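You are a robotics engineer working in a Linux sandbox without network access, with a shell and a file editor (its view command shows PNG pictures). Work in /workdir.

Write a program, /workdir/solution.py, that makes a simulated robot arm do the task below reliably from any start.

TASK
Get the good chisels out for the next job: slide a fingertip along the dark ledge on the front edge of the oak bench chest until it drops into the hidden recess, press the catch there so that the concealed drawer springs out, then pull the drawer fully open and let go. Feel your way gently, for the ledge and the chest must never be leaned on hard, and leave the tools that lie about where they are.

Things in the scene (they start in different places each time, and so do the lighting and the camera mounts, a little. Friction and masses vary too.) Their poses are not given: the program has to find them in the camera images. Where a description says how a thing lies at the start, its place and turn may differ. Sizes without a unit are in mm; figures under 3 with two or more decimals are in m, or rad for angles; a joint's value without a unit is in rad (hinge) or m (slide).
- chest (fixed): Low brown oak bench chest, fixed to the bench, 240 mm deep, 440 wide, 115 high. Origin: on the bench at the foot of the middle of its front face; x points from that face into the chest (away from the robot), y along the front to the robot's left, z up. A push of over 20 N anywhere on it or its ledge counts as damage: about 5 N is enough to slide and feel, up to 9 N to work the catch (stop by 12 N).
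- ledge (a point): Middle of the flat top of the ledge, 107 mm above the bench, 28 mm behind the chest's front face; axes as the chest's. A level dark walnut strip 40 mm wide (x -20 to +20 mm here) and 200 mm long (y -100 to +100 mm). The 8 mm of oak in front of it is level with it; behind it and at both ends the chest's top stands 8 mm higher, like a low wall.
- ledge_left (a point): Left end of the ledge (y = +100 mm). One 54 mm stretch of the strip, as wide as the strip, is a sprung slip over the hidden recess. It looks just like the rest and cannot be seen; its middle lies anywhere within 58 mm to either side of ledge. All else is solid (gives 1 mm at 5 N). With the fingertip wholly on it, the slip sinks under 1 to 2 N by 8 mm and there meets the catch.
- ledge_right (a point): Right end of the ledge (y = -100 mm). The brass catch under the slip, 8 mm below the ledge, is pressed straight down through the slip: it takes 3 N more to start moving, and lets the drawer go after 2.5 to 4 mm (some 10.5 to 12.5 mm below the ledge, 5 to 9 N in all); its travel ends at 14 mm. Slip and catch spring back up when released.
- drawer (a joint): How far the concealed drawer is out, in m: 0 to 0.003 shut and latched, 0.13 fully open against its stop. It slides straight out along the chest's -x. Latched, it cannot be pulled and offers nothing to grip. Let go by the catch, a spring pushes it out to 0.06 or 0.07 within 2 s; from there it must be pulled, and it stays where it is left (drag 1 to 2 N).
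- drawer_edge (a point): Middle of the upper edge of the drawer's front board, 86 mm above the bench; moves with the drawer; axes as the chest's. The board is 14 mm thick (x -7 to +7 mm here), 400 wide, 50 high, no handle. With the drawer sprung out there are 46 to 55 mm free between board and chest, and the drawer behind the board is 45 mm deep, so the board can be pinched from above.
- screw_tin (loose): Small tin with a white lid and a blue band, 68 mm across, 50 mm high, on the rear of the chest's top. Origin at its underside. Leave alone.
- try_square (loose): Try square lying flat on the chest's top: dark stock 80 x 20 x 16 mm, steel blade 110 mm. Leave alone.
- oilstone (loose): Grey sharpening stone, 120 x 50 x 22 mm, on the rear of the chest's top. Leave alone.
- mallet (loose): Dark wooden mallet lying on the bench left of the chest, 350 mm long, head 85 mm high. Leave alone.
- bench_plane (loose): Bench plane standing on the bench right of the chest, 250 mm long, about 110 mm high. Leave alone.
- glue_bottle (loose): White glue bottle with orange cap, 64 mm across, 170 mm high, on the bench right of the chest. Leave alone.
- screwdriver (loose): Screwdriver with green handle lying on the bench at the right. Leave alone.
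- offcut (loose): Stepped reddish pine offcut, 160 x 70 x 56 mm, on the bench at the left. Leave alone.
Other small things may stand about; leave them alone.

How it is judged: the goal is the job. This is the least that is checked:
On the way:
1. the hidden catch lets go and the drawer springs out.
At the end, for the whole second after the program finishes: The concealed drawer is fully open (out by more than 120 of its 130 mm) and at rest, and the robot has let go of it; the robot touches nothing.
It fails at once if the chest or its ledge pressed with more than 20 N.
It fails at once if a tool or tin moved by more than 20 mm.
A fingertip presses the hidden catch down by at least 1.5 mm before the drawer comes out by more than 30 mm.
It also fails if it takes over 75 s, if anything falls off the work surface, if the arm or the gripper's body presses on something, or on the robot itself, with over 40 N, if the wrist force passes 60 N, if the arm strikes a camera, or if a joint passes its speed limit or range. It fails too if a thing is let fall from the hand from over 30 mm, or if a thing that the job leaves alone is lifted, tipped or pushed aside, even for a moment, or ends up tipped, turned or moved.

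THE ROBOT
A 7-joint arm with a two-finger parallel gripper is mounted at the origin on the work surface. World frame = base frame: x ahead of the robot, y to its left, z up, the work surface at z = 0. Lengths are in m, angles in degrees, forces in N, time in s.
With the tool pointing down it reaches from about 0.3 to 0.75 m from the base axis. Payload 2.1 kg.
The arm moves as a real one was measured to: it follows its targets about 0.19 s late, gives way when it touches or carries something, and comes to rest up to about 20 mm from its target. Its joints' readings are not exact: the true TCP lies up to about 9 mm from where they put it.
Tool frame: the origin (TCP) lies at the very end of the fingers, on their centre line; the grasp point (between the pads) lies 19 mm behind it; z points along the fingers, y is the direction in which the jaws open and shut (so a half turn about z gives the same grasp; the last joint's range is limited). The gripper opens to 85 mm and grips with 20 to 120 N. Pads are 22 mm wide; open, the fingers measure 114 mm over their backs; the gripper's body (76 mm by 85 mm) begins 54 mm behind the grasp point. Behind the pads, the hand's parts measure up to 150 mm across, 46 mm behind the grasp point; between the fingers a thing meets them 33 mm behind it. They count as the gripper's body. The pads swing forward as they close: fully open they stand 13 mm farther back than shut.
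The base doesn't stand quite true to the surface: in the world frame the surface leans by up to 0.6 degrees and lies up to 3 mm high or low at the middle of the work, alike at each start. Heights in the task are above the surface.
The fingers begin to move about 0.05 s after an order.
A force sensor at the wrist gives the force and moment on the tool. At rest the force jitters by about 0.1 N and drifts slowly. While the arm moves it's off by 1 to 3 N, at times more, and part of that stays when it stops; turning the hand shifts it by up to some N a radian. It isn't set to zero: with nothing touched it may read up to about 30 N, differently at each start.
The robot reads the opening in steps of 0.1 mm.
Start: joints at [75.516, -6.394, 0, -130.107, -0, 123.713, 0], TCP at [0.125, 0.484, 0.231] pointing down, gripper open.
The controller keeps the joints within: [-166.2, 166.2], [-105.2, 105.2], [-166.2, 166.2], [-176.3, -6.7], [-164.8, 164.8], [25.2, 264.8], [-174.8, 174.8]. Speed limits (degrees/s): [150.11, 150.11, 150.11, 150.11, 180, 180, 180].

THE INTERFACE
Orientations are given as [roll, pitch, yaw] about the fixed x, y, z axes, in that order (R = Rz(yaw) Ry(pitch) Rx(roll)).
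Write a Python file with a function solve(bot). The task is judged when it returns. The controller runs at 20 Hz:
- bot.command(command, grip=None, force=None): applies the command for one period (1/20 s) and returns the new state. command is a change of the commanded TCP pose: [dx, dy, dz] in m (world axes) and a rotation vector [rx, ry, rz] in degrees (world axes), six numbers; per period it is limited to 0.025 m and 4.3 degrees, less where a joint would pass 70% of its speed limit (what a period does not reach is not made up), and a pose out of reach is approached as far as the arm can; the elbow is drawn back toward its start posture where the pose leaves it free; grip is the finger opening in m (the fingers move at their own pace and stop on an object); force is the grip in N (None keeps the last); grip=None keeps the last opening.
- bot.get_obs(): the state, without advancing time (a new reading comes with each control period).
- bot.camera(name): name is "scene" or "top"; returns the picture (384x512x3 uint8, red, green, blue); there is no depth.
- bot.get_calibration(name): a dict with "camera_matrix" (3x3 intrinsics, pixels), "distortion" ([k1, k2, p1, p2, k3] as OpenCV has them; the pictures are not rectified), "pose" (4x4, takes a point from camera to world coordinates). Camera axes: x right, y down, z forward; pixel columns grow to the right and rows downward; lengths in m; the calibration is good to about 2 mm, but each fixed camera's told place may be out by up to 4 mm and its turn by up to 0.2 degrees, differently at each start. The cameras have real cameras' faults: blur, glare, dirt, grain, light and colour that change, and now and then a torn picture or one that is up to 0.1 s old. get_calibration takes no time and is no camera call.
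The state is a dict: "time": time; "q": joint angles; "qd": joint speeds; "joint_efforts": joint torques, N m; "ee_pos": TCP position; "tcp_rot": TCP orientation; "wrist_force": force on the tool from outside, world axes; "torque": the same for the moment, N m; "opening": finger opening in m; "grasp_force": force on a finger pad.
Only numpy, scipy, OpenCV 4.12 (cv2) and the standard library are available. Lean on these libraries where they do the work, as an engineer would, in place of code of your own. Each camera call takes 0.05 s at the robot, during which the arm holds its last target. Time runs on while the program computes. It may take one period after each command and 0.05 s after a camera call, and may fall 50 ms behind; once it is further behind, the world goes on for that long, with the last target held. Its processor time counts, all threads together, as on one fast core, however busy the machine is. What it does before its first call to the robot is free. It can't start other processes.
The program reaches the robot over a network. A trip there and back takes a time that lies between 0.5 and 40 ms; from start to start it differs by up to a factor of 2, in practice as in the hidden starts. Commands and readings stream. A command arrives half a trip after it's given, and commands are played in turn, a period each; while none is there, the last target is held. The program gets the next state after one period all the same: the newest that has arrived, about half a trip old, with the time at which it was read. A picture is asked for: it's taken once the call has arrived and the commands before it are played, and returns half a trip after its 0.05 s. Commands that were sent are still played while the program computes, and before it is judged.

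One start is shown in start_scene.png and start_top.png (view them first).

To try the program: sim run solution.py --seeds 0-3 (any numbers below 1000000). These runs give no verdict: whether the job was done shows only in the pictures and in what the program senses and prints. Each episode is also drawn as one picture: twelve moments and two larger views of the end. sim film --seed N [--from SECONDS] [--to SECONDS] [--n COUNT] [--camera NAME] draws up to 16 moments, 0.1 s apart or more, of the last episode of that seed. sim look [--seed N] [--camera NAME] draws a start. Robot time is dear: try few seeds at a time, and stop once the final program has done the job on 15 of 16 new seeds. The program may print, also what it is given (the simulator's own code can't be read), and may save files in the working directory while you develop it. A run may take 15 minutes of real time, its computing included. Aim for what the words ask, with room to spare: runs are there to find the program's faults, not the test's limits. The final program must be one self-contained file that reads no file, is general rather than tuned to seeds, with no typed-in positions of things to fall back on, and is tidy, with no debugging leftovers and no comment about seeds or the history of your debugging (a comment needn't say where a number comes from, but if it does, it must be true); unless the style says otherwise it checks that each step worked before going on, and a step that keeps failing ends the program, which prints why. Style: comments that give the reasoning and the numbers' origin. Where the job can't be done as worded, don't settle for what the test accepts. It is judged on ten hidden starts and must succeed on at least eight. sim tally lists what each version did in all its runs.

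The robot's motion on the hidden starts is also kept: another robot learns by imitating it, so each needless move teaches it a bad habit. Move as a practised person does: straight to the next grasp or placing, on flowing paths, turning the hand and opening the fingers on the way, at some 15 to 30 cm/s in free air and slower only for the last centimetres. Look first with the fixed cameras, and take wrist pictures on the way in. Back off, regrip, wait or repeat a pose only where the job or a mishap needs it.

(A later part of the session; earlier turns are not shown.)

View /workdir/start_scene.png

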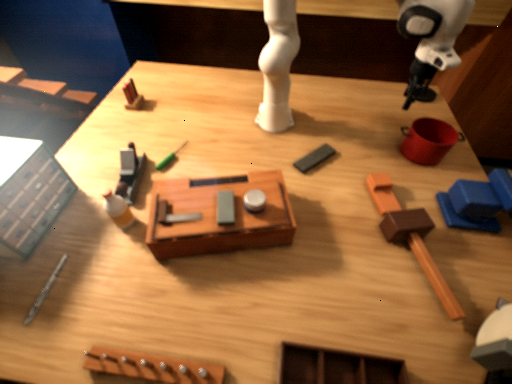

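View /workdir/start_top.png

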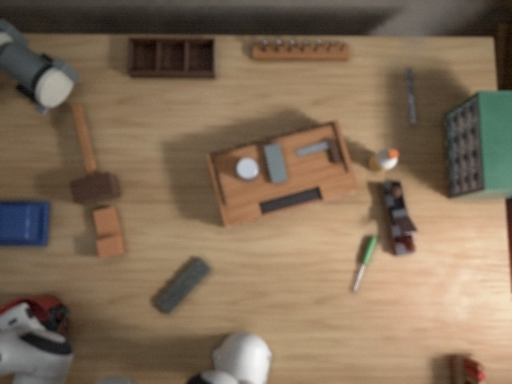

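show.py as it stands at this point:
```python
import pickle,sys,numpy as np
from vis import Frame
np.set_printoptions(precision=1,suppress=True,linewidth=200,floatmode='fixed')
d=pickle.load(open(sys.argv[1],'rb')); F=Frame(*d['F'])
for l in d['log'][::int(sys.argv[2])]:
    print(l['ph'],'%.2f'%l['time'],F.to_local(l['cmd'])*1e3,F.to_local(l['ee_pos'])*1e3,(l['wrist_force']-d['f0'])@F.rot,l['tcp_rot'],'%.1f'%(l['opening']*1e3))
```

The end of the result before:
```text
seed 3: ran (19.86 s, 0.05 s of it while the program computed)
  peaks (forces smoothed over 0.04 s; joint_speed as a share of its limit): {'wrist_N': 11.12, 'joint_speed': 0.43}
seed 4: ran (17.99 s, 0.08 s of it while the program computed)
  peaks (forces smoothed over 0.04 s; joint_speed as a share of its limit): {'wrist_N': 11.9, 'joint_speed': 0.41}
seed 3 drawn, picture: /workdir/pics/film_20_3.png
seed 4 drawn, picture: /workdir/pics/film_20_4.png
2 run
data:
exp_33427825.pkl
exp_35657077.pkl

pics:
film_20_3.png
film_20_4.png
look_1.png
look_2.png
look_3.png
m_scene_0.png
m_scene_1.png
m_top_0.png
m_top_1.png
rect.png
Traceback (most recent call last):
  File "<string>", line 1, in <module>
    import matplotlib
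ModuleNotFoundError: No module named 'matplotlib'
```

```bash
cd /workdir; python3 show.py data/exp_35657077.pkl 2
```

```bash
cd /workdir; python3 show.py data/exp_33427825.pkl 2
```

View /workdir/pics/film_20_3.png

```text
0 0.20 [-480.2  616.2  228.6] [-480.3  616.2  228.7] [ 0.1 -0.2  0.4] [-180.0    0.3   75.5] 85.4
0 0.30 [-479.7  615.6  228.6] [-480.3  616.2  228.6] [ 0.1 -0.0  0.3] [-180.0    0.3   75.5] 73.2
0 0.40 [-477.8  613.4  228.6] [-480.2  616.2  228.6] [ 0.1 -0.2  0.3] [180.0   0.3  75.5] 59.0
0 0.50 [-473.9  608.9  228.6] [-480.0  616.1  228.7] [-0.2 -0.4  0.3] [-180.0    0.3   75.5] 44.0
0 0.60 [-467.3  601.4  228.6] [-478.3  615.3  228.3] [-0.5  0.2  0.4] [-180.0    0.3   75.3] 28.2
0 0.70 [-457.6  590.4  228.7] [-474.2  612.6  227.0] [-0.3  0.4  0.3] [-179.9    0.5   75.2] 12.3
0 0.80 [-444.5  575.5  228.7] [-466.5  606.5  225.0] [-0.6  0.7 -0.7] [-179.8    0.8   75.3] 0.2
0 0.90 [-427.7  556.5  228.7] [-454.9  596.2  223.6] [-0.3  1.3 -0.6] [-179.8    1.0   75.6] 0.0
0 1.00 [-407.2  533.1  228.7] [-438.9  581.2  223.1] [-0.6  0.9 -0.3] [-179.8    1.2   76.0] 0.0
0 1.10 [-382.9  505.5  228.7] [-418.9  561.4  223.4] [-0.0  0.8 -0.4] [-179.8    1.3   76.4] 0.0
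0 1.20 [-355.1  473.9  228.5] [-395.1  536.7  224.2] [-0.6  0.5 -0.4] [-179.8    1.3   77.0] 0.0
0 1.30 [-324.2  438.8  228.1] [-367.6  507.0  225.0] [-0.4  0.2 -0.0] [-179.9    1.2   77.6] 0.0
0 1.40 [-290.9  400.9  227.3] [-337.3  472.6  225.6] [-0.1  0.1 -0.1] [-179.9    1.1   78.3] 0.0
0 1.50 [-256.0  361.1  226.0] [-305.4  434.3  226.0] [-0.6  0.3 -0.9] [-179.8    0.9   79.1] 0.0
0 1.60 [-220.4  320.6  224.0] [-273.7  393.9  226.1] [-0.1 -0.9  1.8] [-179.7    0.7   79.9] 0.0
0 1.70 [-185.2  280.6  221.1] [-245.7  352.4  224.5] [ 1.1 -0.3  1.2] [-179.3    0.5   80.8] 0.0
0 1.80 [-151.5  242.3  217.3] [-220.1  313.0  223.2] [ 0.3 -1.0 -0.2] [-179.0   -0.2   81.7] 0.0
0 1.90 [-120.2  206.7  212.4] [-192.8  274.5  222.5] [ 0.1 -1.3 -1.0] [-179.2   -0.7   82.9] 0.0
0 2.00 [-92.2 174.8 206.4] [-164.9  237.8  221.2] [-0.3 -0.3  1.1] [-179.5   -1.1   83.9] 0.0
0 2.10 [-68.0 147.3 199.5] [-137.9  204.5  218.4] [-0.7 -1.0  0.8] [-179.6   -1.6   84.9] 0.0
0 2.20 [-48.0 124.6 191.8] [-112.2  174.7  213.6] [ 0.4 -0.7  0.3] [-179.7   -1.7   85.7] 0.0
0 2.30 [-32.2 106.6 183.6] [-88.9 149.1 206.8] [ 1.5 -1.1  0.3] [-179.8   -1.5   86.5] 0.0
0 2.40 [-20.3  93.1 175.1] [-68.6 127.4 197.8] [ 0.5 -1.4  1.7] [-179.7   -1.0   87.3] 0.0
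0 2.50 [-11.9  83.5 166.8] [-52.2 110.4 187.4] [ 0.5 -1.4  0.1] [-179.6   -0.5   88.1] 0.0
0 2.60 [ -6.4  77.3 158.9] [-39.6  98.1 176.3] [ 0.8 -0.6 -0.6] [-179.3    0.0   88.8] 0.0
0 2.70 [ -3.1  73.5 152.0] [-30.6  89.5 165.7] [ 0.9 -0.4 -0.9] [-179.1    0.4   89.4] 0.0
0 2.80 [ -1.3  71.4 146.1] [-24.6  83.7 156.4] [ 0.5 -0.9 -0.4] [-178.9    0.6   89.9] 0.0
0 2.90 [ -0.4  70.5 141.5] [-20.8  80.4 148.9] [ 0.1 -0.4 -0.7] [-178.8    0.8   90.4] 0.0
0 3.00 [ -0.1  70.1 138.3] [-18.6  78.9 143.1] [ 0.0 -0.4 -0.4] [-178.7    0.8   90.7] 0.0
0 3.10 [ -0.0  70.0 136.3] [-17.4  79.0 138.9] [-0.3 -0.5 -0.2] [-178.7    0.6   90.9] 0.0
0 3.20 [ -0.0  70.0 135.3] [-16.7  79.8 136.2] [ 0.1 -0.2 -0.1] [-178.8    0.4   91.0] 0.0
0 3.30 [ -0.0  70.0 135.0] [-16.2  80.8 134.7] [ 0.1 -0.3 -0.1] [-178.8    0.1   91.0] 0.0
1 3.40 [ -0.0  70.0 135.0] [-15.7  81.7 133.7] [-0.1 -0.3 -0.1] [-178.9   -0.2   91.0] 0.0
1 3.50 [ -0.0  70.0 135.0] [-15.3  81.8 133.1] [ 0.0 -0.3  0.0] [-178.9   -0.3   91.1] 0.0
1 3.60 [ -0.0  70.0 135.0] [-14.9  81.6 132.7] [-0.2 -0.1  0.1] [-178.9   -0.4   91.3] 0.0
1 3.70 [ -0.0  70.0 135.0] [-14.5  81.4 132.2] [-0.1 -0.2 -0.1] [-178.9   -0.4   91.5] 0.0
1 3.80 [ -0.0  70.0 135.0] [-14.2  81.2 131.8] [ 0.1 -0.0  0.0] [-178.9   -0.4   91.7] 0.0
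2 3.90 [  1.7  68.7 135.4] [-13.9  81.0 131.4] [ 0.0 -0.1  0.1] [-178.9   -0.4   91.9] 0.0
2 4.00 [  5.0  66.0 136.3] [-13.5  80.7 131.3] [ 0.0  0.0 -0.0] [-178.9   -0.4   92.1] 0.0
2 4.10 [  8.2  63.5 137.1] [-11.8  79.6 132.4] [-0.2 -0.0  0.2] [-179.0   -0.5   92.1] 0.0
2 4.20 [ 10.8  61.3 137.6] [ -9.0  77.4 134.6] [ 0.6 -0.0  0.0] [-179.3   -0.5   92.1] 0.0
2 4.30 [ 12.8  59.7 137.6] [ -5.7  74.7 136.7] [ 0.2 -0.2  0.4] [-179.7   -0.5   92.1] 0.0
2 4.40 [ 14.0  58.7 137.1] [ -2.7  72.2 137.7] [ 0.1 -0.4  0.5] [-179.9   -0.5   92.0] 0.0
2 4.50 [ 14.5  58.3 136.4] [ -0.5  70.4 137.4] [-0.1 -0.2  0.2] [-180.0   -0.4   92.0] 0.0
2 4.60 [ 14.5  58.3 135.9] [  0.8  69.5 136.4] [ 0.1 -0.3  0.3] [-180.0   -0.4   92.1] 0.0
2 4.70 [ 14.3  58.4 135.6] [  1.3  69.3 135.2] [ 0.1 -0.0  0.3] [-179.9   -0.4   92.2] 0.0
2 4.80 [ 14.0  58.6 135.7] [  1.4  69.4 134.2] [-0.0 -0.1 -0.2] [-179.8   -0.5   92.4] 0.0
3 5.01 [ 13.7  58.7 135.1] [  1.3  69.6 133.5] [-0.1 -0.1 -0.1] [-179.8   -0.5   92.6] 0.0
3 5.11 [ 13.5  58.8 133.7] [  1.3  69.6 133.4] [-0.1 -0.4  0.1] [-179.8   -0.5   92.7] 0.0
3 5.21 [ 13.3  58.8 132.3] [  1.1  69.7 133.1] [-0.1 -0.2 -0.1] [-179.7   -0.5   92.7] 0.0
3 5.31 [ 13.1  58.9 130.9] [  0.9  69.9 132.6] [ 0.2 -0.1 -0.0] [-179.7   -0.5   92.7] 0.0
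3 5.41 [ 13.0  58.9 129.5] [  0.6  70.0 131.7] [ 0.1 -0.2  0.1] [-179.6   -0.6   92.8] 0.0
3 5.51 [ 12.9  58.9 128.1] [  0.2  70.0 130.5] [ 0.1 -0.3 -0.2] [-179.5   -0.6   92.7] 0.0
3 5.61 [ 12.9  58.9 126.7] [ -0.3  70.0 129.2] [ 0.3 -0.2  0.1] [-179.3   -0.6   92.7] 0.0
3 5.71 [ 12.9  58.9 125.3] [ -0.7  70.0 127.8] [0.1 0.1 0.4] [-179.2   -0.6   92.7] 0.0
3 5.81 [ 13.1  58.9 123.9] [ -1.2  70.1 126.5] [ 0.1 -0.2  0.2] [-179.1   -0.6   92.7] 0.0
3 5.91 [ 13.3  58.8 122.5] [ -1.4  70.1 125.2] [-0.2 -0.1 -0.1] [-179.0   -0.6   92.7] 0.0
3 6.01 [ 13.5  58.8 121.1] [ -1.2  70.1 123.9] [-0.1 -0.1 -0.1] [-179.0   -0.6   92.7] 0.0
3 6.11 [ 13.7  58.8 119.7] [ -1.1  70.1 122.6] [ 0.1 -0.0  0.3] [-179.0   -0.6   92.7] 0.0
3 6.21 [ 13.8  58.8 118.3] [ -0.9  70.0 121.1] [-0.0 -0.4  0.3] [-179.0   -0.6   92.7] 0.0
3 6.31 [ 14.0  58.8 116.9] [ -0.7  70.0 119.7] [ 0.0 -0.0  0.2] [-179.0   -0.6   92.7] 0.0
3 6.41 [ 14.1  58.8 115.5] [ -0.5  70.0 118.3] [0.3 0.1 0.0] [-179.0   -0.6   92.7] 0.0
3 6.51 [ 14.2  58.8 114.1] [ -0.3  69.9 116.9] [ 0.0 -0.2  0.4] [-179.0   -0.6   92.7] 0.0
3 6.61 [ 14.2  58.8 112.7] [ -0.2  70.0 115.5] [0.1 0.0 0.4] [-179.0   -0.6   92.7] 0.0
3 6.71 [ 14.2  58.8 111.3] [ -0.0  69.9 114.2] [-0.0  0.0  0.1] [-179.0   -0.6   92.7] 0.0
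3 6.81 [ 14.2  58.8 109.9] [  0.2  69.9 112.8] [-0.0 -0.0  0.1] [-179.0   -0.6   92.7] 0.0
3 6.91 [ 14.2  58.8 108.5] [  0.3  69.9 111.5] [ 0.1 -0.2  0.1] [-179.0   -0.6   92.7] 0.0
3 7.01 [ 14.1  58.9 107.1] [  0.4  69.9 110.4] [-0.7 -0.2  2.2] [-179.0   -0.6   92.7] -0.0
3 7.11 [ 14.1  58.9 105.7] [  0.4  69.9 110.3] [-1.0 -0.2  2.6] [-179.0   -0.6   92.7] -0.0
3 7.21 [ 14.0  58.9 104.3] [  0.4  69.9 110.2] [-1.1 -0.1  3.0] [-179.0   -0.6   92.7] -0.0
3 7.31 [ 14.0  58.9 102.9] [  0.4  69.9 110.2] [-1.3 -0.3  3.1] [-179.0   -0.6   92.7] -0.0
3 7.41 [ 13.9  58.9 101.5] [  0.4  69.9 110.0] [-1.6 -0.1  3.7] [-179.0   -0.6   92.7] -0.0
3 7.51 [ 13.8  58.9 100.1] [  0.4  69.9 109.8] [-1.9 -0.2  4.4] [-179.0   -0.6   92.7] -0.0
4 7.61 [13.8 59.0 99.3] [  0.5  69.9 109.7] [-2.1 -0.1  5.3] [-179.0   -0.6   92.7] -0.0
4 7.71 [13.8 59.0 99.4] [  0.4  69.9 109.5] [-2.3 -0.0  5.8] [-178.9   -0.6   92.7] -0.0
4 7.81 [13.8 59.0 99.5] [  0.5  69.9 109.5] [-2.4 -0.1  5.9] [-178.9   -0.6   92.7] -0.0
4 7.91 [13.8 59.0 99.7] [  0.4  69.9 109.4] [-2.2 -0.1  6.0] [-178.9   -0.6   92.7] -0.0
4 8.01 [13.8 59.0 99.8] [  0.4  69.9 109.4] [-2.3 -0.1  6.1] [-178.9   -0.6   92.7] -0.0
4 8.11 [ 13.8  59.0 100.0] [  0.4  69.9 109.4] [-2.2 -0.1  6.3] [-178.9   -0.6   92.7] -0.0
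4 8.21 [ 13.8  59.0 100.2] [  0.4  69.9 109.3] [-2.5 -0.1  6.2] [-178.9   -0.6   92.7] -0.0
4 8.31 [ 13.8  59.0 100.4] [  0.4  69.9 109.3] [-2.5 -0.0  6.4] [-178.9   -0.6   92.7] -0.0
4 8.41 [ 13.8  59.0 100.7] [  0.4  69.9 109.3] [-2.3 -0.1  6.5] [-178.9   -0.6   92.7] -0.0
4 8.51 [ 13.8  59.0 100.9] [  0.4  69.9 109.3] [-2.4 -0.2  6.6] [-178.9   -0.6   92.7] -0.0
5 8.71 [ 13.8  57.8 101.2] [  0.4  69.9 109.2] [-2.4  0.0  6.6] [-178.9   -0.6   92.7] -0.0
5 8.81 [ 13.7  55.4 101.5] [  0.4  69.9 109.2] [-2.3  0.5  6.7] [-178.9   -0.6   92.7] -0.0
5 8.91 [ 13.7  53.0 101.7] [  0.4  69.8 109.2] [-2.3  1.6  6.8] [-178.9   -0.7   92.7] -0.0
5 9.01 [ 13.6  50.6 102.0] [  0.4  69.7 109.2] [-2.1  2.6  6.9] [-178.9   -0.7   92.6] -0.0
5 9.11 [ 13.6  48.2 102.3] [  0.4  69.6 109.1] [-2.2  3.7  7.0] [-179.0   -0.8   92.6] -0.0
5 9.21 [ 13.5  45.8 102.7] [  0.4  69.5 109.1] [-2.5  4.4  7.2] [-179.0   -0.9   92.6] -0.0
5 9.31 [ 13.5  43.4 103.0] [  0.5  69.4 109.2] [-2.7  5.4  7.2] [-179.0   -0.9   92.5] -0.0
5 9.41 [ 13.5  41.0 103.4] [  0.5  69.3 109.1] [-2.8  6.5  7.0] [-179.0   -1.0   92.5] -0.0
5 9.51 [ 13.4  38.6 103.7] [  0.5  69.2 109.2] [-2.8  7.3  7.2] [-179.0   -1.0   92.5] -0.0
5 9.61 [ 13.4  36.2 104.0] [  0.6  68.7 109.3] [-2.0  6.5  6.3] [-179.0   -1.1   92.4] -0.0
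5 9.71 [ 13.3  33.8 104.2] [  0.9  65.9 109.8] [-0.5  4.4  4.4] [-179.1   -1.1   92.2] -0.0
5 9.81 [ 13.2  31.4 104.0] [  1.0  60.7 110.1] [0.1 3.3 3.3] [-179.2   -1.0   91.7] -0.0
5 9.91 [ 13.1  29.0 103.8] [  0.7  55.0 110.2] [0.3 2.6 3.5] [-179.3   -0.9   91.3] -0.0
5 10.01 [ 13.0  26.6 103.5] [  0.3  50.8 110.2] [0.3 2.7 3.2] [-179.3   -0.9   91.1] -0.0
5 10.11 [ 13.0  24.2 103.2] [  0.1  48.4 110.2] [0.3 3.4 3.2] [-179.3   -0.9   91.0] -0.0
5 10.21 [ 13.0  21.8 103.0] [ -0.1  46.9 110.2] [0.1 3.3 3.6] [-179.4   -0.9   91.0] -0.0
5 10.31 [ 13.0  19.4 102.7] [ -0.1  45.5 110.1] [-0.3  3.4  3.8] [-179.4   -0.9   91.1] -0.0
5 10.41 [ 13.0  17.0 102.5] [ -0.1  43.7 110.1] [-0.2  3.9  3.6] [-179.4   -0.9   91.1] -0.0
5 10.51 [ 13.0  14.6 102.4] [ -0.1  41.6 110.1] [-0.4  4.1  4.3] [-179.4   -0.9   91.1] -0.0
5 10.61 [ 13.1  12.2 102.2] [ -0.0  39.3 110.1] [-0.1  3.9  4.1] [-179.4   -0.9   91.1] -0.0
5 10.71 [ 13.1   9.8 102.1] [  0.0  37.1 110.1] [-0.0  4.1  4.2] [-179.5   -0.9   91.1] -0.0
5 10.81 [ 13.1   7.4 102.0] [  0.1  34.9 110.1] [-0.3  4.1  4.2] [-179.5   -0.9   91.1] -0.0
5 10.91 [ 13.0   5.0 101.8] [  0.2  32.3 110.0] [-0.2  4.0  4.5] [-179.5   -0.9   91.1] -0.0
5 11.01 [ 13.0   2.6 101.7] [  0.3  29.8 109.9] [0.1 4.2 4.3] [-179.5   -0.9   91.1] -0.0
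5 11.11 [ 13.0   0.2 101.7] [  0.4  27.6 109.8] [-0.3  4.1  4.4] [-179.6   -0.9   91.1] -0.0
5 11.21 [ 13.0  -2.2 101.6] [  0.5  25.3 109.8] [-0.0  4.2  4.6] [-179.6   -0.9   91.1] -0.0
5 11.31 [ 12.9  -4.6 101.5] [  0.6  23.1 109.6] [-0.1  4.2  4.1] [-179.6   -0.9   91.1] -0.0
5 11.41 [ 12.8  -7.0 101.4] [  0.7  20.7 109.6] [-0.1  4.2  4.2] [-179.6   -1.0   91.1] -0.0
5 11.51 [ 12.8  -9.4 101.0] [ -0.1  16.1 108.4] [0.4 1.2 1.2] [-179.5   -0.7   91.1] 0.0
5 11.61 [ 12.8 -11.8 100.4] [ -1.7  10.1 105.6] [0.3 0.9 0.9] [-179.3   -0.6   91.0] 0.0
5 11.71 [ 13.0 -14.2  99.7] [ -2.3   5.7 103.4] [-0.6  3.9  4.3] [-179.2   -0.6   91.0] -0.0
5 11.81 [ 13.2 -16.6  99.5] [ -2.0   5.1 103.4] [-1.4  2.7  2.5] [-179.2   -0.6   91.0] -0.0
5 11.91 [ 13.4 -19.0  99.1] [ -1.9   4.5 103.6] [-0.7  2.7  2.6] [-179.2   -0.6   91.0] -0.0
5 12.01 [ 13.6 -21.4  98.7] [ -1.6   2.9 103.6] [-0.4  2.6  2.4] [-179.3   -0.6   91.1] -0.0
5 12.11 [ 13.8 -23.8  98.3] [ -1.1   0.3 103.7] [-0.5  2.9  3.3] [-179.3   -0.6   91.1] -0.0
5 12.21 [ 13.9 -26.2  98.0] [ -0.6  -2.2 103.7] [-0.9  3.2  3.6] [-179.4   -0.6   91.1] -0.0
5 12.31 [ 13.9 -28.6  97.8] [ -0.2  -4.2 103.7] [-0.8  3.4  3.7] [-179.4   -0.6   91.1] -0.0
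5 12.41 [ 13.9 -31.0  97.6] [  0.1  -6.1 103.7] [-0.6  3.3  3.8] [-179.5   -0.6   91.1] -0.0
5 12.51 [ 13.9 -33.4  97.4] [  0.5  -8.0 103.7] [-0.9  3.9  3.7] [-179.5   -0.6   91.1] -0.0
5 12.61 [ 13.9 -35.8  97.2] [  0.8 -10.0 103.7] [-0.5  3.9  3.7] [-179.6   -0.6   91.1] -0.0
5 12.71 [ 13.8 -38.2  97.0] [  1.0 -12.1 103.8] [-0.6  4.1  4.0] [-179.6   -0.6   91.1] -0.0
5 12.81 [ 13.7 -40.6  96.9] [  1.3 -14.2 103.8] [-0.6  4.2  4.4] [-179.7   -0.6   91.1] -0.0
6 12.91 [ 13.6 -41.0  96.8] [  1.4 -14.9 103.6] [-1.5  5.8  4.9] [-179.7   -0.7   91.2] -0.0
6 13.01 [ 13.6 -39.4  96.8] [  1.4 -14.9 103.6] [-1.6  5.9  5.0] [-179.7   -0.7   91.2] -0.0
6 13.11 [ 13.6 -37.8  96.8] [  1.4 -14.8 103.6] [-1.9  4.9  5.0] [-179.7   -0.7   91.2] -0.0
6 13.21 [ 13.6 -36.2  96.8] [  1.4 -14.8 103.6] [-2.0  4.5  5.2] [-179.7   -0.7   91.2] -0.0
6 13.31 [ 13.6 -34.6  96.8] [  1.5 -14.7 103.6] [-2.2  3.9  5.0] [-179.7   -0.7   91.2] -0.0
7 13.41 [ 13.6 -33.8  96.4] [  1.5 -14.6 103.6] [-2.2  3.1  4.9] [-179.7   -0.7   91.2] -0.0
7 13.51 [ 13.6 -33.8  95.6] [  1.5 -14.6 103.6] [-2.2  3.1  5.0] [-179.7   -0.7   91.3] -0.0
7 13.61 [ 13.6 -33.8  94.8] [  1.5 -14.7 103.6] [-2.3  3.1  5.1] [-179.7   -0.7   91.3] -0.0
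7 13.71 [ 13.6 -33.8  94.0] [  1.5 -14.6 103.6] [-2.0  3.0  5.4] [-179.7   -0.7   91.3] -0.0
7 13.81 [ 13.6 -33.8  93.2] [  1.4 -14.6 103.5] [-1.9  2.8  5.8] [-179.7   -0.7   91.3] -0.0
7 13.91 [ 13.6 -33.8  92.4] [  1.4 -14.6 103.4] [-1.3  2.9  5.9] [-179.7   -0.7   91.3] -0.0
7 14.01 [ 13.6 -33.8  91.6] [  1.4 -14.6 103.3] [-0.8  2.8  6.0] [-179.7   -0.7   91.3] -0.0
7 14.11 [ 13.6 -33.8  90.8] [  1.3 -14.6 103.1] [-0.6  2.8  6.0] [-179.7   -0.7   91.4] -0.0
7 14.21 [ 13.6 -33.8  90.0] [  1.3 -14.6 102.9] [-0.5  2.7  6.3] [-179.6   -0.7   91.4] -0.0
7 14.31 [ 13.6 -33.8  89.2] [  1.3 -14.6 102.5] [-0.4  2.8  6.5] [-179.6   -0.7   91.4] -0.0
7 14.41 [ 13.6 -33.8  88.4] [  1.3 -14.6 102.3] [-0.4  2.6  6.8] [-179.6   -0.7   91.4] -0.0
7 14.51 [ 13.6 -33.8  87.6] [  1.3 -14.6 102.0] [-0.4  2.8  6.6] [-179.6   -0.7   91.4] -0.0
7 14.61 [ 13.6 -33.8  86.8] [  1.3 -14.6 101.3] [-0.4  2.6  6.1] [-179.6   -0.7   91.4] -0.0
7 14.71 [ 13.6 -33.8  86.0] [  1.3 -14.6  99.8] [-1.2  3.0  8.0] [-179.5   -0.7   91.4] -0.0
7 14.81 [ 13.6 -33.8  85.2] [  1.4 -14.6  99.6] [-2.1  2.9  8.6] [-179.5   -0.7   91.4] -0.0
7 14.91 [ 13.6 -33.8  84.4] [  1.4 -14.6  99.5] [-1.9  3.0  8.4] [-179.5   -0.7   91.4] -0.0
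7 15.01 [ 13.6 -33.8  83.6] [  1.4 -14.6  99.5] [-2.1  2.9  8.3] [-179.5   -0.7   91.4] -0.0
7 15.11 [ 13.6 -33.8  82.8] [  1.4 -14.6  99.5] [-1.8  3.0  8.7] [-179.5   -0.7   91.4] -0.0
7 15.21 [ 13.6 -33.8  82.0] [  1.3 -14.6  99.4] [-1.6  2.9  9.0] [-179.5   -0.7   91.5] -0.0
7 15.31 [ 13.6 -33.8  81.2] [  1.4 -14.6  99.3] [-1.6  2.9  9.1] [-179.5   -0.7   91.5] -0.0
7 15.41 [ 13.6 -33.8  80.4] [  1.4 -14.5  99.0] [-1.6  2.9  9.4] [-179.5   -0.7   91.5] -0.0
8 15.51 [ 13.6 -33.8  80.0] [  1.4 -14.5  98.6] [-1.5  2.9  9.7] [-179.5   -0.7   91.5] -0.0
8 15.61 [ 13.6 -33.8  80.0] [  1.4 -14.5  98.5] [-1.8  3.1 10.1] [-179.5   -0.7   91.5] -0.0
8 15.71 [ 13.6 -33.8  80.0] [  1.3 -14.5  98.4] [-1.7  2.9 10.1] [-179.5   -0.7   91.5] -0.0
8 15.81 [ 13.6 -33.8  80.0] [  1.4 -14.6  98.4] [-1.8  2.9 10.2] [-179.5   -0.7   91.5] -0.0
8 15.91 [ 13.6 -33.8  80.0] [  1.4 -14.6  98.5] [-1.6  3.0 10.1] [-179.5   -0.7   91.5] -0.0
8 16.01 [ 13.6 -33.8  80.0] [  1.4 -14.6  98.5] [-1.6  3.0 10.1] [-179.5   -0.7   91.5] -0.0
8 16.11 [ 13.6 -33.8  80.0] [  1.4 -14.5  98.4] [-1.8  2.9 10.2] [-179.5   -0.7   91.5] -0.0
8 16.21 [ 13.6 -33.8  80.0] [  1.4 -14.6  98.4] [-1.7  2.9 10.2] [-179.5   -0.7   91.5] -0.0
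8 16.31 [ 13.6 -33.8  80.0] [  1.4 -14.5  98.4] [-1.7  3.0 10.2] [-179.5   -0.7   91.5] -0.0
8 16.41 [ 13.6 -33.8  80.0] [  1.4 -14.6  98.4] [-1.8  2.9 10.3] [-179.5   -0.7   91.5] -0.0
9 16.51 [ 13.6 -33.8  83.0] [  1.4 -14.5  98.4] [-1.7  2.9 10.1] [-179.5   -0.7   91.5] -0.0
9 16.61 [ 13.6 -33.8  89.0] [  1.4 -14.6  98.5] [-2.6  3.3 10.0] [-179.5   -0.7   91.5] -0.0
9 16.71 [ 13.6 -33.8  95.0] [  1.6 -14.6  98.6] [-4.5  3.5  9.7] [-179.5   -0.7   91.5] -0.0
9 16.81 [ 13.6 -33.8 101.0] [  1.7 -14.6  99.0] [-5.7  3.7  7.8] [-179.6   -0.7   91.5] -0.0
9 16.91 [ 13.6 -33.8 107.0] [  1.7 -14.6  99.8] [-4.3  3.7  4.8] [-179.6   -0.7   91.5] -0.0
9 17.01 [ 13.6 -33.8 113.0] [  1.7 -14.6 100.5] [-3.3  3.3  2.1] [-179.6   -0.7   91.5] -0.0
9 17.11 [ 13.6 -33.8 119.0] [  1.8 -14.6 101.8] [-3.1  3.3  2.1] [-179.5   -0.8   91.5] -0.0
9 17.21 [ 13.6 -33.8 125.0] [  2.1 -14.8 105.3] [-1.5  3.0 -1.4] [-179.5   -0.8   91.5] -0.0
9 17.31 [ 13.6 -33.8 131.0] [  3.2 -14.9 108.8] [-1.4  2.6 -1.7] [-179.6   -0.8   91.6] -0.0
9 17.41 [ 13.6 -33.8 137.0] [  6.3 -17.6 114.6] [ 0.2 -0.3 -0.5] [-180.0   -0.5   91.6] -0.0
10 17.51 [ 13.6 -33.8 140.0] [  8.7 -21.1 122.0] [ 0.3 -0.5 -0.6] [179.7  -0.3  91.5] 0.0
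10 17.61 [ 13.6 -33.8 140.0] [  9.6 -23.2 128.9] [-0.1 -0.2  0.7] [179.5  -0.2  91.4] 0.0
10 17.71 [ 13.6 -33.8 140.0] [  9.9 -23.7 133.1] [ 0.3 -0.0  0.6] [179.4  -0.2  91.4] 0.0
10 17.81 [ 13.6 -33.8 140.0] [  9.9 -23.7 134.3] [ 0.1 -0.1  0.2] [179.4  -0.2  91.4] 0.0
10 17.91 [ 13.6 -33.8 140.0] [  9.7 -23.7 134.2] [ 0.0 -0.0 -0.1] [179.4  -0.2  91.4] 0.0
10 18.01 [ 13.6 -33.8 140.0] [  9.7 -23.7 134.2] [ 0.2 -0.0 -0.1] [179.4  -0.2  91.4] 0.0
10 18.11 [ 13.6 -33.8 140.0] [  9.6 -23.7 134.2] [-0.0 -0.2 -0.1] [179.4  -0.2  91.4] 0.0
10 18.21 [ 13.6 -33.8 140.0] [  9.7 -23.7 134.2] [0.3 0.0 0.1] [179.4  -0.2  91.4] 0.0
10 18.31 [ 13.6 -33.8 140.0] [  9.6 -23.7 134.2] [ 0.3 -0.1  0.0] [179.4  -0.2  91.4] 0.0
10 18.41 [ 13.6 -33.8 140.0] [  9.7 -23.7 134.2] [ 0.2 -0.2  0.1] [179.4  -0.2  91.4] 0.0
```

```text
0 0.23 [-411.5  601.8  228.6] [-411.5  601.9  228.6] [-0.2 -0.0 -0.2] [180.0   0.3  75.5] 85.4
0 0.33 [-411.1  601.3  228.6] [-411.6  601.9  228.6] [-0.2 -0.1  0.0] [180.0   0.3  75.5] 73.2
0 0.43 [-409.5  599.2  228.6] [-411.6  601.9  228.6] [-0.3  0.0 -0.1] [-180.0    0.3   75.5] 59.0
0 0.53 [-406.1  594.8  228.6] [-411.3  601.8  228.6] [-0.5  0.1 -0.2] [-180.0    0.3   75.5] 44.0
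0 0.63 [-400.4  587.5  228.7] [-409.9  601.0  228.4] [-0.5  0.2  0.1] [-180.0    0.3   75.3] 28.2
0 0.73 [-392.2  576.8  228.7] [-406.3  598.3  227.2] [-0.7  0.2  0.1] [-179.9    0.5   75.3] 12.3
0 0.83 [-380.9  562.3  228.7] [-399.5  592.4  225.3] [-0.3  0.7 -0.1] [-179.9    0.7   75.5] 0.2
0 0.93 [-366.6  543.7  228.7] [-389.4  582.3  223.8] [-0.5  1.4 -0.4] [-179.8    1.0   75.8] 0.0
0 1.03 [-348.9  520.9  228.7] [-375.6  567.6  223.2] [-0.4  1.0 -0.2] [-179.7    1.2   76.2] 0.0
0 1.13 [-328.1  494.1  228.7] [-358.3  548.2  223.5] [-0.3  1.6 -0.2] [-179.7    1.2   76.8] 0.0
0 1.23 [-304.3  463.3  228.5] [-337.8  524.1  224.1] [-0.2  0.2 -0.1] [-179.8    1.2   77.5] 0.0
0 1.33 [-277.9  429.1  228.1] [-314.2  495.2  224.8] [0.2 0.7 0.3] [-179.8    1.2   78.3] 0.0
0 1.43 [-249.3  392.2  227.3] [-288.2  461.8  225.4] [ 1.0  0.9 -0.1] [-179.8    1.1   79.2] 0.0
0 1.53 [-219.4  353.5  226.0] [-260.6  424.6  225.7] [-0.4 -0.4 -0.9] [-179.8    1.0   80.2] 0.0
0 1.63 [-188.9  314.1  224.0] [-232.6  384.5  225.7] [-0.5  0.2  0.2] [-179.6    0.8   81.2] 0.0
0 1.73 [-158.7  275.1  221.1] [-206.2  342.7  224.5] [ 0.8 -0.4 -1.1] [-179.3    0.6   82.4] 0.0
0 1.83 [-129.8  237.8  217.3] [-182.7  301.3  222.5] [ 1.2  0.1 -0.1] [-179.0    0.0   83.6] 0.0
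0 1.93 [-103.0  203.1  212.4] [-158.8  261.7  221.3] [ 0.6 -1.5  0.1] [-179.1   -0.6   84.9] 0.0
0 2.03 [-79.0 172.1 206.4] [-134.6  223.8  219.7] [-0.1 -1.0  0.6] [-179.5   -0.8   86.2] 0.0
0 2.13 [-58.3 145.3 199.5] [-111.7  191.1  216.7] [-0.3 -0.2  0.9] [-179.6   -1.2   87.4] 0.0
0 2.23 [-41.1 123.1 191.8] [-90.2 162.7 211.7] [ 0.3 -0.5  0.0] [-179.7   -1.3   88.5] 0.0
0 2.33 [-27.6 105.6 183.6] [-70.5 138.5 204.8] [-0.2 -0.4 -0.2] [-179.7   -1.2   89.6] 0.0
0 2.43 [-17.4  92.5 175.1] [-53.3 117.9 196.1] [ 0.3 -0.8 -0.0] [-179.7   -0.9   90.6] 0.0
0 2.53 [-10.2  83.2 166.8] [-39.2 101.0 186.1] [-0.3 -0.5  0.1] [-179.5   -0.4   91.6] 0.0
0 2.63 [ -5.5  77.1 158.9] [-28.4  88.6 175.7] [ 0.1 -0.6  0.4] [-179.3   -0.0   92.4] 0.0
0 2.73 [ -2.6  73.4 152.0] [-20.6  80.1 165.6] [ 0.7 -0.3 -0.0] [-179.1    0.3   93.2] 0.0
0 2.83 [ -1.1  71.4 146.1] [-15.4  74.7 156.5] [ 0.8 -0.3 -0.3] [-179.0    0.6   93.9] 0.0
0 2.93 [ -0.4  70.5 141.5] [-12.1  71.5 148.9] [ 0.0  0.4 -0.1] [-178.9    0.7   94.4] 0.0
0 3.03 [ -0.1  70.1 138.3] [-10.3  69.9 143.0] [-0.2 -0.0 -0.5] [-178.8    0.8   94.9] 0.0
0 3.13 [ -0.0  70.0 136.3] [ -9.3  69.7 138.7] [-0.1  0.5  0.1] [-178.7    0.7   95.2] 0.0
0 3.23 [ -0.0  70.0 135.3] [ -8.8  70.1 135.9] [ 0.3 -0.0 -0.5] [-178.7    0.5   95.3] 0.0
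0 3.33 [ -0.0  70.0 135.0] [ -8.4  70.9 134.4] [ 0.3 -0.0  0.0] [-178.8    0.3   95.4] 0.0
1 3.43 [ -0.0  70.0 135.0] [ -8.0  71.6 133.6] [ 0.5 -0.3 -0.2] [-178.8    0.1   95.4] 0.0
1 3.53 [ -0.0  70.0 135.0] [ -7.5  72.3 133.1] [0.1 0.2 0.0] [-178.9   -0.1   95.4] 0.0
1 3.63 [ -0.0  70.0 135.0] [ -7.1  72.7 132.7] [ 0.3  0.0 -0.2] [-178.9   -0.3   95.4] 0.0
1 3.73 [ -0.0  70.0 135.0] [ -6.8  72.7 132.4] [ 0.1 -0.0  0.1] [-178.9   -0.4   95.5] 0.0
1 3.83 [ -0.0  70.0 135.0] [ -6.5  72.5 132.0] [0.0 0.2 0.0] [-178.9   -0.4   95.7] 0.0
2 3.93 [  0.8  69.7 135.4] [ -6.3  72.4 131.7] [ 0.1  0.1 -0.1] [-178.9   -0.4   95.8] 0.0
2 4.03 [  2.3  69.1 136.2] [ -6.0  72.2 131.5] [-0.1  0.1 -0.4] [-178.9   -0.4   96.0] 0.0
2 4.13 [  3.7  68.6 137.0] [ -5.0  71.9 132.0] [-0.0 -0.2 -0.2] [-178.9   -0.5   96.1] 0.0
2 4.23 [  4.8  68.2 137.7] [ -3.5  71.4 133.0] [ 0.2 -0.2 -0.2] [-179.1   -0.5   96.2] 0.0
2 4.33 [  5.5  67.9 138.1] [ -1.9  70.8 134.2] [ 0.1  0.0 -0.3] [-179.2   -0.5   96.3] 0.0
2 4.43 [  5.9  67.7 138.2] [ -0.5  70.3 135.1] [ 0.1 -0.1 -0.1] [-179.4   -0.5   96.4] 0.0
2 4.53 [  6.0  67.7 138.2] [  0.4  69.9 135.6] [ 0.1  0.0 -0.3] [-179.5   -0.5   96.5] 0.0
2 4.63 [  5.8  67.7 138.0] [  0.7  69.7 135.7] [ 0.1  0.1 -0.1] [-179.5   -0.5   96.6] 0.0
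2 4.73 [  5.7  67.8 137.9] [  0.8  69.7 135.5] [ 0.1  0.1 -0.0] [-179.5   -0.5   96.7] 0.0
2 4.83 [  5.5  67.9 137.8] [  0.7  69.7 135.1] [ 0.1 -0.0  0.0] [-179.4   -0.6   96.8] 0.0
3 5.04 [  5.3  67.9 137.1] [  0.4  69.7 134.5] [-0.0  0.1 -0.3] [-179.3   -0.6   97.0] 0.0
3 5.14 [  5.3  68.0 135.7] [  0.3  69.7 134.4] [ 0.0  0.2 -0.2] [-179.3   -0.6   97.0] 0.0
3 5.24 [  5.2  68.0 134.3] [  0.3  69.9 134.1] [ 0.1  0.1 -0.4] [-179.3   -0.6   97.0] 0.0
3 5.34 [  5.2  68.0 132.9] [  0.2  70.1 133.9] [-0.1 -0.1 -0.1] [-179.3   -0.6   97.0] 0.0
3 5.44 [  5.2  68.0 131.5] [ -0.0  70.2 133.4] [-0.2  0.2 -0.0] [-179.2   -0.7   97.0] 0.0
3 5.54 [  5.2  68.0 130.1] [ -0.3  70.2 132.5] [-0.0 -0.1 -0.2] [-179.1   -0.7   97.0] 0.0
3 5.64 [  5.3  68.0 128.7] [ -0.6  70.2 131.4] [ 0.1  0.3 -0.1] [-179.0   -0.7   97.0] 0.0
3 5.74 [  5.4  67.9 127.3] [ -0.6  70.1 130.0] [ 0.2 -0.2  0.1] [-179.0   -0.7   97.0] 0.0
3 5.84 [  5.4  67.9 125.9] [ -0.5  70.0 128.5] [-0.1  0.0 -0.0] [-179.0   -0.7   97.0] 0.0
3 5.94 [  5.5  67.9 124.5] [ -0.3  70.0 127.0] [-0.2 -0.0 -0.1] [-179.0   -0.7   97.0] 0.0
3 6.04 [  5.5  67.9 123.1] [ -0.0  70.0 125.6] [ 0.2  0.0 -0.3] [-179.0   -0.7   97.0] 0.0
3 6.14 [  5.5  67.9 121.7] [  0.1  69.9 124.2] [ 0.1 -0.1 -0.5] [-179.0   -0.7   97.0] 0.0
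3 6.24 [  5.5  68.0 120.3] [  0.3  69.9 122.8] [-0.0 -0.1  0.0] [-179.0   -0.7   97.0] 0.0
3 6.34 [  5.5  68.0 118.9] [  0.5  69.8 121.5] [-0.2 -0.3 -0.0] [-179.0   -0.7   97.0] 0.0
3 6.44 [  5.4  68.0 117.5] [  0.7  69.8 120.2] [-0.2 -0.1 -0.1] [-179.0   -0.7   97.0] 0.0
3 6.54 [  5.3  68.0 116.1] [  0.9  69.8 118.9] [ 0.1 -0.0 -0.0] [-179.0   -0.7   97.0] 0.0
3 6.64 [  5.1  68.0 114.7] [  1.0  69.8 117.5] [-0.0 -0.2  0.1] [-179.0   -0.6   97.0] 0.0
3 6.74 [  4.9  68.1 113.3] [  1.2  69.8 116.2] [0.0 0.0 0.0] [-179.0   -0.6   97.0] 0.0
3 6.84 [  4.7  68.1 111.9] [  1.3  69.7 114.9] [ 0.3  0.1 -0.1] [-179.0   -0.6   97.0] 0.0
3 6.94 [  4.5  68.2 110.5] [  1.5  69.7 113.6] [0.1 0.1 0.1] [-179.0   -0.6   97.0] 0.0
3 7.04 [  4.3  68.2 109.1] [  1.6  69.7 112.2] [-0.1 -0.1  0.0] [-179.0   -0.6   97.0] 0.0
3 7.14 [  4.0  68.2 107.7] [  1.8  69.7 110.9] [ 0.2 -0.1 -0.1] [-179.0   -0.6   97.0] 0.0
3 7.24 [  3.7  68.3 106.3] [  1.9  69.7 109.8] [-0.5 -0.0  1.8] [-178.9   -0.6   97.0] -0.0
3 7.34 [  3.4  68.3 104.9] [  1.9  69.7 109.6] [-0.7  0.2  2.5] [-178.9   -0.6   97.0] -0.0
3 7.44 [  3.1  68.4 103.5] [  1.9  69.7 109.5] [-1.0  0.0  2.6] [-178.9   -0.6   97.0] -0.0
3 7.54 [  2.8  68.5 102.1] [  1.9  69.7 109.2] [-1.1  0.1  3.6] [-179.0   -0.6   97.0] -0.0
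3 7.64 [  2.5  68.5 100.7] [  1.9  69.7 109.0] [-1.5  0.4  4.6] [-179.0   -0.6   97.0] -0.0
4 7.74 [  2.5  68.5 100.6] [  1.9  69.7 108.8] [-1.7  0.1  5.2] [-179.0   -0.6   97.0] -0.0
4 7.84 [  2.5  68.5 100.7] [  1.9  69.7 108.7] [-1.7  0.2  5.6] [-179.0   -0.6   97.0] -0.0
4 7.94 [  2.5  68.5 100.8] [  2.0  69.7 108.7] [-1.8  0.3  5.7] [-179.0   -0.6   97.0] -0.0
4 8.04 [  2.5  68.5 100.9] [  1.9  69.7 108.6] [-1.8  0.3  5.7] [-179.0   -0.6   97.0] -0.0
4 8.14 [  2.5  68.5 101.0] [  1.9  69.7 108.6] [-1.7  0.3  6.0] [-179.0   -0.6   97.0] -0.0
4 8.24 [  2.5  68.5 101.2] [  1.9  69.7 108.6] [-1.8  0.3  6.0] [-179.0   -0.6   97.0] -0.0
4 8.34 [  2.5  68.5 101.3] [  1.9  69.7 108.5] [-1.9  0.3  6.0] [-179.0   -0.6   97.0] -0.0
4 8.44 [  2.5  68.5 101.5] [  1.9  69.7 108.5] [-1.8  0.5  6.3] [-179.0   -0.6   97.0] -0.0
4 8.54 [  2.5  68.5 101.7] [  1.9  69.7 108.5] [-1.9  0.4  6.4] [-179.0   -0.6   97.0] -0.0
4 8.64 [  2.5  68.5 101.9] [  1.9  69.7 108.5] [-1.8  0.2  6.3] [-179.0   -0.6   97.0] -0.0
5 8.84 [  2.3  66.1 102.2] [  1.9  69.7 108.4] [-1.9  0.4  6.4] [-179.0   -0.6   97.0] -0.0
5 8.94 [  2.1  63.7 102.4] [  1.9  69.6 108.4] [-1.8  1.5  6.4] [-179.0   -0.6   96.9] -0.0
5 9.04 [  1.9  61.3 102.6] [  1.9  69.5 108.4] [-1.8  2.4  6.7] [-179.0   -0.7   96.9] -0.0
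5 9.14 [  1.7  58.9 102.9] [  1.9  69.5 108.4] [-1.4  3.2  6.8] [-179.0   -0.7   96.9] -0.0
5 9.24 [  1.5  56.5 103.2] [  1.9  69.3 108.4] [-1.4  4.4  6.8] [-179.1   -0.8   96.9] -0.0
5 9.34 [  1.3  54.1 103.5] [  1.9  69.3 108.4] [-1.5  5.1  6.7] [-179.1   -0.8   96.8] -0.0
5 9.44 [  1.1  51.7 103.8] [  1.9  69.1 108.5] [-1.4  6.2  6.5] [-179.1   -0.9   96.8] -0.0
5 9.54 [  1.0  49.3 104.0] [  1.9  68.9 108.5] [-1.0  6.0  6.6] [-179.1   -0.9   96.8] -0.0
5 9.64 [  0.8  46.9 104.2] [  2.0  67.0 108.6] [-0.0  5.3  5.8] [-179.2   -0.9   96.6] -0.0
5 9.74 [  0.6  44.5 104.3] [  2.1  63.6 108.8] [-0.1  4.0  4.6] [-179.2   -0.9   96.2] -0.0
5 9.84 [  0.3  42.1 104.2] [  1.9  59.3 108.9] [0.2 3.2 3.7] [-179.3   -0.9   95.8] -0.0
5 9.94 [  0.2  39.7 104.0] [  1.3  54.3 108.8] [0.2 0.9 1.0] [-179.3   -0.8   95.5] 0.0
5 10.04 [  0.1  37.3 103.3] [  0.0  48.3 107.9] [-0.7  0.5  0.4] [-179.2   -0.6   95.3] 0.0
5 10.14 [  0.1  34.9 102.6] [ -0.9  43.7 106.7] [0.1 0.7 1.0] [-179.1   -0.6   95.3] 0.0
5 10.24 [  0.2  32.5 102.0] [ -1.4  40.9 105.7] [0.1 1.1 0.7] [-179.1   -0.6   95.2] 0.0
5 10.34 [  0.4  30.1 101.3] [ -1.7  39.0 105.0] [-0.1  0.8  0.9] [-179.1   -0.6   95.2] 0.0
5 10.44 [  0.5  27.7 100.7] [ -1.9  37.4 104.4] [-0.2  1.1  1.1] [-179.1   -0.6   95.2] 0.0
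5 10.54 [  0.7  25.3 100.0] [ -2.1  35.5 103.8] [-0.2  1.2  1.1] [-179.1   -0.6   95.2] 0.0
5 10.64 [ 0.9 22.9 99.4] [ -2.3  33.2 103.2] [-0.0  1.0  1.0] [-179.1   -0.6   95.3] 0.0
5 10.74 [ 1.2 20.5 98.8] [ -2.7  30.9 102.6] [-0.2  3.1  3.3] [-179.1   -0.5   95.3] -0.0
5 10.84 [ 1.4 18.1 98.5] [ -2.7  30.1 102.7] [-0.2  2.4  2.7] [-179.1   -0.6   95.3] -0.0
5 10.94 [ 1.7 15.7 98.1] [ -2.7  29.2 102.7] [0.1 2.8 2.3] [-179.2   -0.6   95.4] -0.0
5 11.04 [ 2.0 13.3 97.7] [ -2.9  27.1 102.7] [0.0 2.8 2.6] [-179.2   -0.6   95.4] -0.0
5 11.14 [ 2.3 10.9 97.3] [ -3.2  24.6 102.7] [0.2 2.7 2.9] [-179.2   -0.6   95.4] -0.0
5 11.24 [ 2.6  8.5 97.0] [ -3.3  22.3 102.7] [-0.5  3.0  3.0] [-179.3   -0.6   95.4] -0.0
5 11.34 [ 2.9  6.1 96.7] [ -3.2  20.9 102.7] [-1.6  5.2  4.6] [-179.3   -0.6   95.4] -0.0
5 11.44 [ 3.2  3.7 96.6] [ -3.2  21.0 102.7] [-1.7  5.0  4.6] [-179.3   -0.7   95.5] -0.0
5 11.54 [ 3.6  1.3 96.5] [ -3.2  20.8 102.7] [-1.9  6.6  4.5] [-179.3   -0.7   95.5] -0.0
5 11.64 [ 3.9 -1.1 96.4] [ -3.2  20.8 102.7] [-2.0  7.4  4.6] [-179.3   -0.7   95.6] -0.0
5 11.74 [ 4.2 -3.5 96.4] [ -3.2  20.7 102.6] [-2.5  8.5  5.1] [-179.3   -0.8   95.7] -0.0
6 11.84 [ 4.2 -1.9 96.4] [ -3.2  20.6 102.6] [-2.8  9.1  5.4] [-179.3   -0.8   95.7] -0.0
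6 11.94 [ 4.2 -0.3 96.4] [ -3.2  20.7 102.6] [-2.8  8.2  5.5] [-179.3   -0.9   95.7] -0.0
6 12.04 [ 4.2  1.3 96.4] [ -3.2  20.7 102.6] [-3.0  7.6  5.2] [-179.3   -0.9   95.7] -0.0
6 12.14 [ 4.2  2.9 96.4] [ -3.1  20.8 102.6] [-3.0  6.8  5.2] [-179.3   -0.9   95.7] -0.0
6 12.24 [ 4.2  4.5 96.4] [ -3.1  20.8 102.6] [-3.0  6.4  5.1] [-179.3   -0.9   95.7] -0.0
7 12.34 [ 4.2  4.5 95.6] [ -3.1  20.9 102.6] [-3.1  5.9  5.2] [-179.3   -0.9   95.7] -0.0
7 12.44 [ 4.2  4.5 94.8] [ -3.1  20.9 102.6] [-3.1  5.8  5.6] [-179.3   -0.9   95.7] -0.0
7 12.54 [ 4.2  4.5 94.0] [ -3.2  20.9 102.5] [-2.8  5.6  5.8] [-179.3   -0.9   95.7] -0.0
7 12.64 [ 4.2  4.5 93.2] [ -3.2  20.9 102.4] [-2.7  5.7  6.0] [-179.3   -0.9   95.7] -0.0
7 12.74 [ 4.2  4.5 92.4] [ -3.2  20.9 102.4] [-2.4  5.6  6.3] [-179.3   -0.9   95.7] -0.0
7 12.84 [ 4.2  4.5 91.6] [ -3.2  20.9 102.3] [-2.4  5.5  6.7] [-179.3   -1.0   95.7] -0.0
7 12.94 [ 4.2  4.5 90.8] [ -3.2  20.9 102.2] [-2.6  5.5  7.1] [-179.3   -1.0   95.7] -0.0
7 13.04 [ 4.2  4.5 90.0] [ -3.2  20.9 102.1] [-2.5  5.5  7.5] [-179.3   -1.0   95.7] -0.0
7 13.14 [ 4.2  4.5 89.2] [ -3.2  20.9 102.1] [-2.6  5.7  8.0] [-179.3   -1.0   95.7] -0.0
7 13.24 [ 4.2  4.5 88.4] [ -3.2  20.9 102.0] [-2.8  5.7  8.3] [-179.3   -1.0   95.7] -0.0
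7 13.34 [ 4.2  4.5 87.6] [ -3.2  20.9 102.0] [-2.9  5.7  8.8] [-179.3   -1.0   95.7] -0.0
7 13.44 [ 4.2  4.5 86.8] [ -3.3  20.9 101.9] [-2.8  5.7  9.2] [-179.3   -1.0   95.7] -0.0
7 13.54 [ 4.2  4.5 86.0] [ -3.2  21.0 101.8] [-2.9  5.7  9.5] [-179.3   -1.0   95.7] -0.0
8 13.64 [ 4.2  4.5 85.6] [ -3.2  20.9 101.7] [-3.0  5.8  9.8] [-179.3   -1.1   95.7] -0.0
8 13.74 [ 4.2  4.5 85.6] [ -3.2  20.9 101.6] [-3.0  5.7 10.0] [-179.3   -1.1   95.7] -0.0
8 13.84 [ 4.2  4.5 85.6] [ -3.2  20.9 101.6] [-2.9  5.6  9.9] [-179.3   -1.1   95.7] -0.0
8 13.94 [ 4.2  4.5 85.6] [ -3.2  20.9 101.6] [-3.0  5.6 10.1] [-179.3   -1.1   95.7] -0.0
8 14.04 [ 4.2  4.5 85.6] [ -3.2  20.9 101.6] [-2.9  5.9 10.1] [-179.3   -1.1   95.7] -0.0
8 14.14 [ 4.2  4.5 85.6] [ -3.2  21.0 101.6] [-3.0  5.7 10.1] [-179.3   -1.1   95.7] -0.0
8 14.24 [ 4.2  4.5 85.6] [ -3.2  20.9 101.6] [-3.1  5.7 10.0] [-179.3   -1.1   95.7] -0.0
8 14.34 [ 4.2  4.5 85.6] [ -3.2  20.9 101.6] [-3.0  5.7 10.0] [-179.3   -1.1   95.7] -0.0
8 14.44 [ 4.2  4.5 85.6] [ -3.2  20.9 101.6] [-3.0  5.7 10.1] [-179.3   -1.1   95.7] -0.0
8 14.54 [ 4.2  4.5 85.6] [ -3.2  20.9 101.6] [-3.2  5.8 10.1] [-179.3   -1.1   95.7] -0.0
9 14.64 [ 4.2  4.5 88.6] [ -3.2  21.0 101.6] [-3.1  5.8 10.1] [-179.3   -1.1   95.7] -0.0
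9 14.74 [ 4.2  4.5 94.6] [ -3.1  20.9 101.7] [-3.8  5.8  9.0] [-179.3   -1.1   95.7] -0.0
9 14.84 [  4.2   4.5 100.6] [ -3.0  20.9 101.8] [-4.4  6.0  7.6] [-179.3   -1.1   95.7] -0.0
9 14.94 [  4.2   4.5 106.6] [ -2.9  20.9 101.9] [-5.5  5.9  6.2] [-179.3   -1.1   95.7] -0.0
9 15.04 [  4.2   4.5 112.6] [ -2.8  20.9 102.3] [-5.1  5.6  4.5] [-179.3   -1.1   95.7] -0.0
9 15.14 [  4.2   4.5 118.6] [ -2.8  20.8 103.1] [-3.6  5.5 -0.6] [-179.2   -1.1   95.7] -0.0
9 15.24 [  4.2   4.5 124.6] [ -2.8  20.8 103.6] [-2.8  5.1 -3.0] [-179.1   -1.1   95.7] -0.0
9 15.34 [  4.2   4.5 130.6] [ -2.5  20.8 104.7] [-2.6  5.0 -3.6] [-179.0   -1.2   95.7] -0.0
9 15.44 [  4.2   4.5 136.6] [ -1.6  20.6 107.4] [-2.5  5.2 -3.3] [-178.9   -1.2   95.8] -0.0
9 15.54 [  4.2   4.5 142.6] [  2.8  16.8 114.3] [-0.1 -0.2 -0.7] [-179.5   -0.8   95.9] -0.0
10 15.64 [  4.2   4.5 145.6] [  7.0  10.4 124.8] [ 0.3 -0.6  0.4] [179.9  -0.4  95.7] 0.0
10 15.74 [  4.2   4.5 145.6] [  8.4   6.6 134.1] [-0.2 -0.7  0.1] [179.6  -0.3  95.5] 0.0
10 15.84 [  4.2   4.5 145.6] [  8.7   5.6 139.2] [-0.6 -0.2  0.4] [179.4  -0.3  95.4] 0.0
10 15.94 [  4.2   4.5 145.6] [  8.7   5.6 140.5] [-0.1 -0.3  0.3] [179.4  -0.3  95.4] 0.0
10 16.04 [  4.2   4.5 145.6] [  8.5   5.6 140.4] [-0.2 -0.1 -0.3] [179.4  -0.3  95.4] 0.0
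10 16.14 [  4.2   4.5 145.6] [  8.4   5.6 140.4] [-0.3 -0.0 -0.3] [179.4  -0.3  95.4] 0.0
10 16.24 [  4.2   4.5 145.6] [  8.4   5.6 140.4] [-0.3  0.1 -0.1] [179.4  -0.3  95.4] 0.0
10 16.34 [  4.2   4.5 145.6] [  8.4   5.6 140.4] [-0.3 -0.1 -0.2] [179.4  -0.3  95.4] 0.0
10 16.44 [  4.2   4.5 145.6] [  8.4   5.6 140.4] [-0.3 -0.1 -0.2] [179.4  -0.3  95.4] 0.0
10 16.54 [  4.2   4.5 145.6] [  8.4   5.6 140.4] [-0.2 -0.1 -0.2] [179.4  -0.2  95.4] 0.0
```

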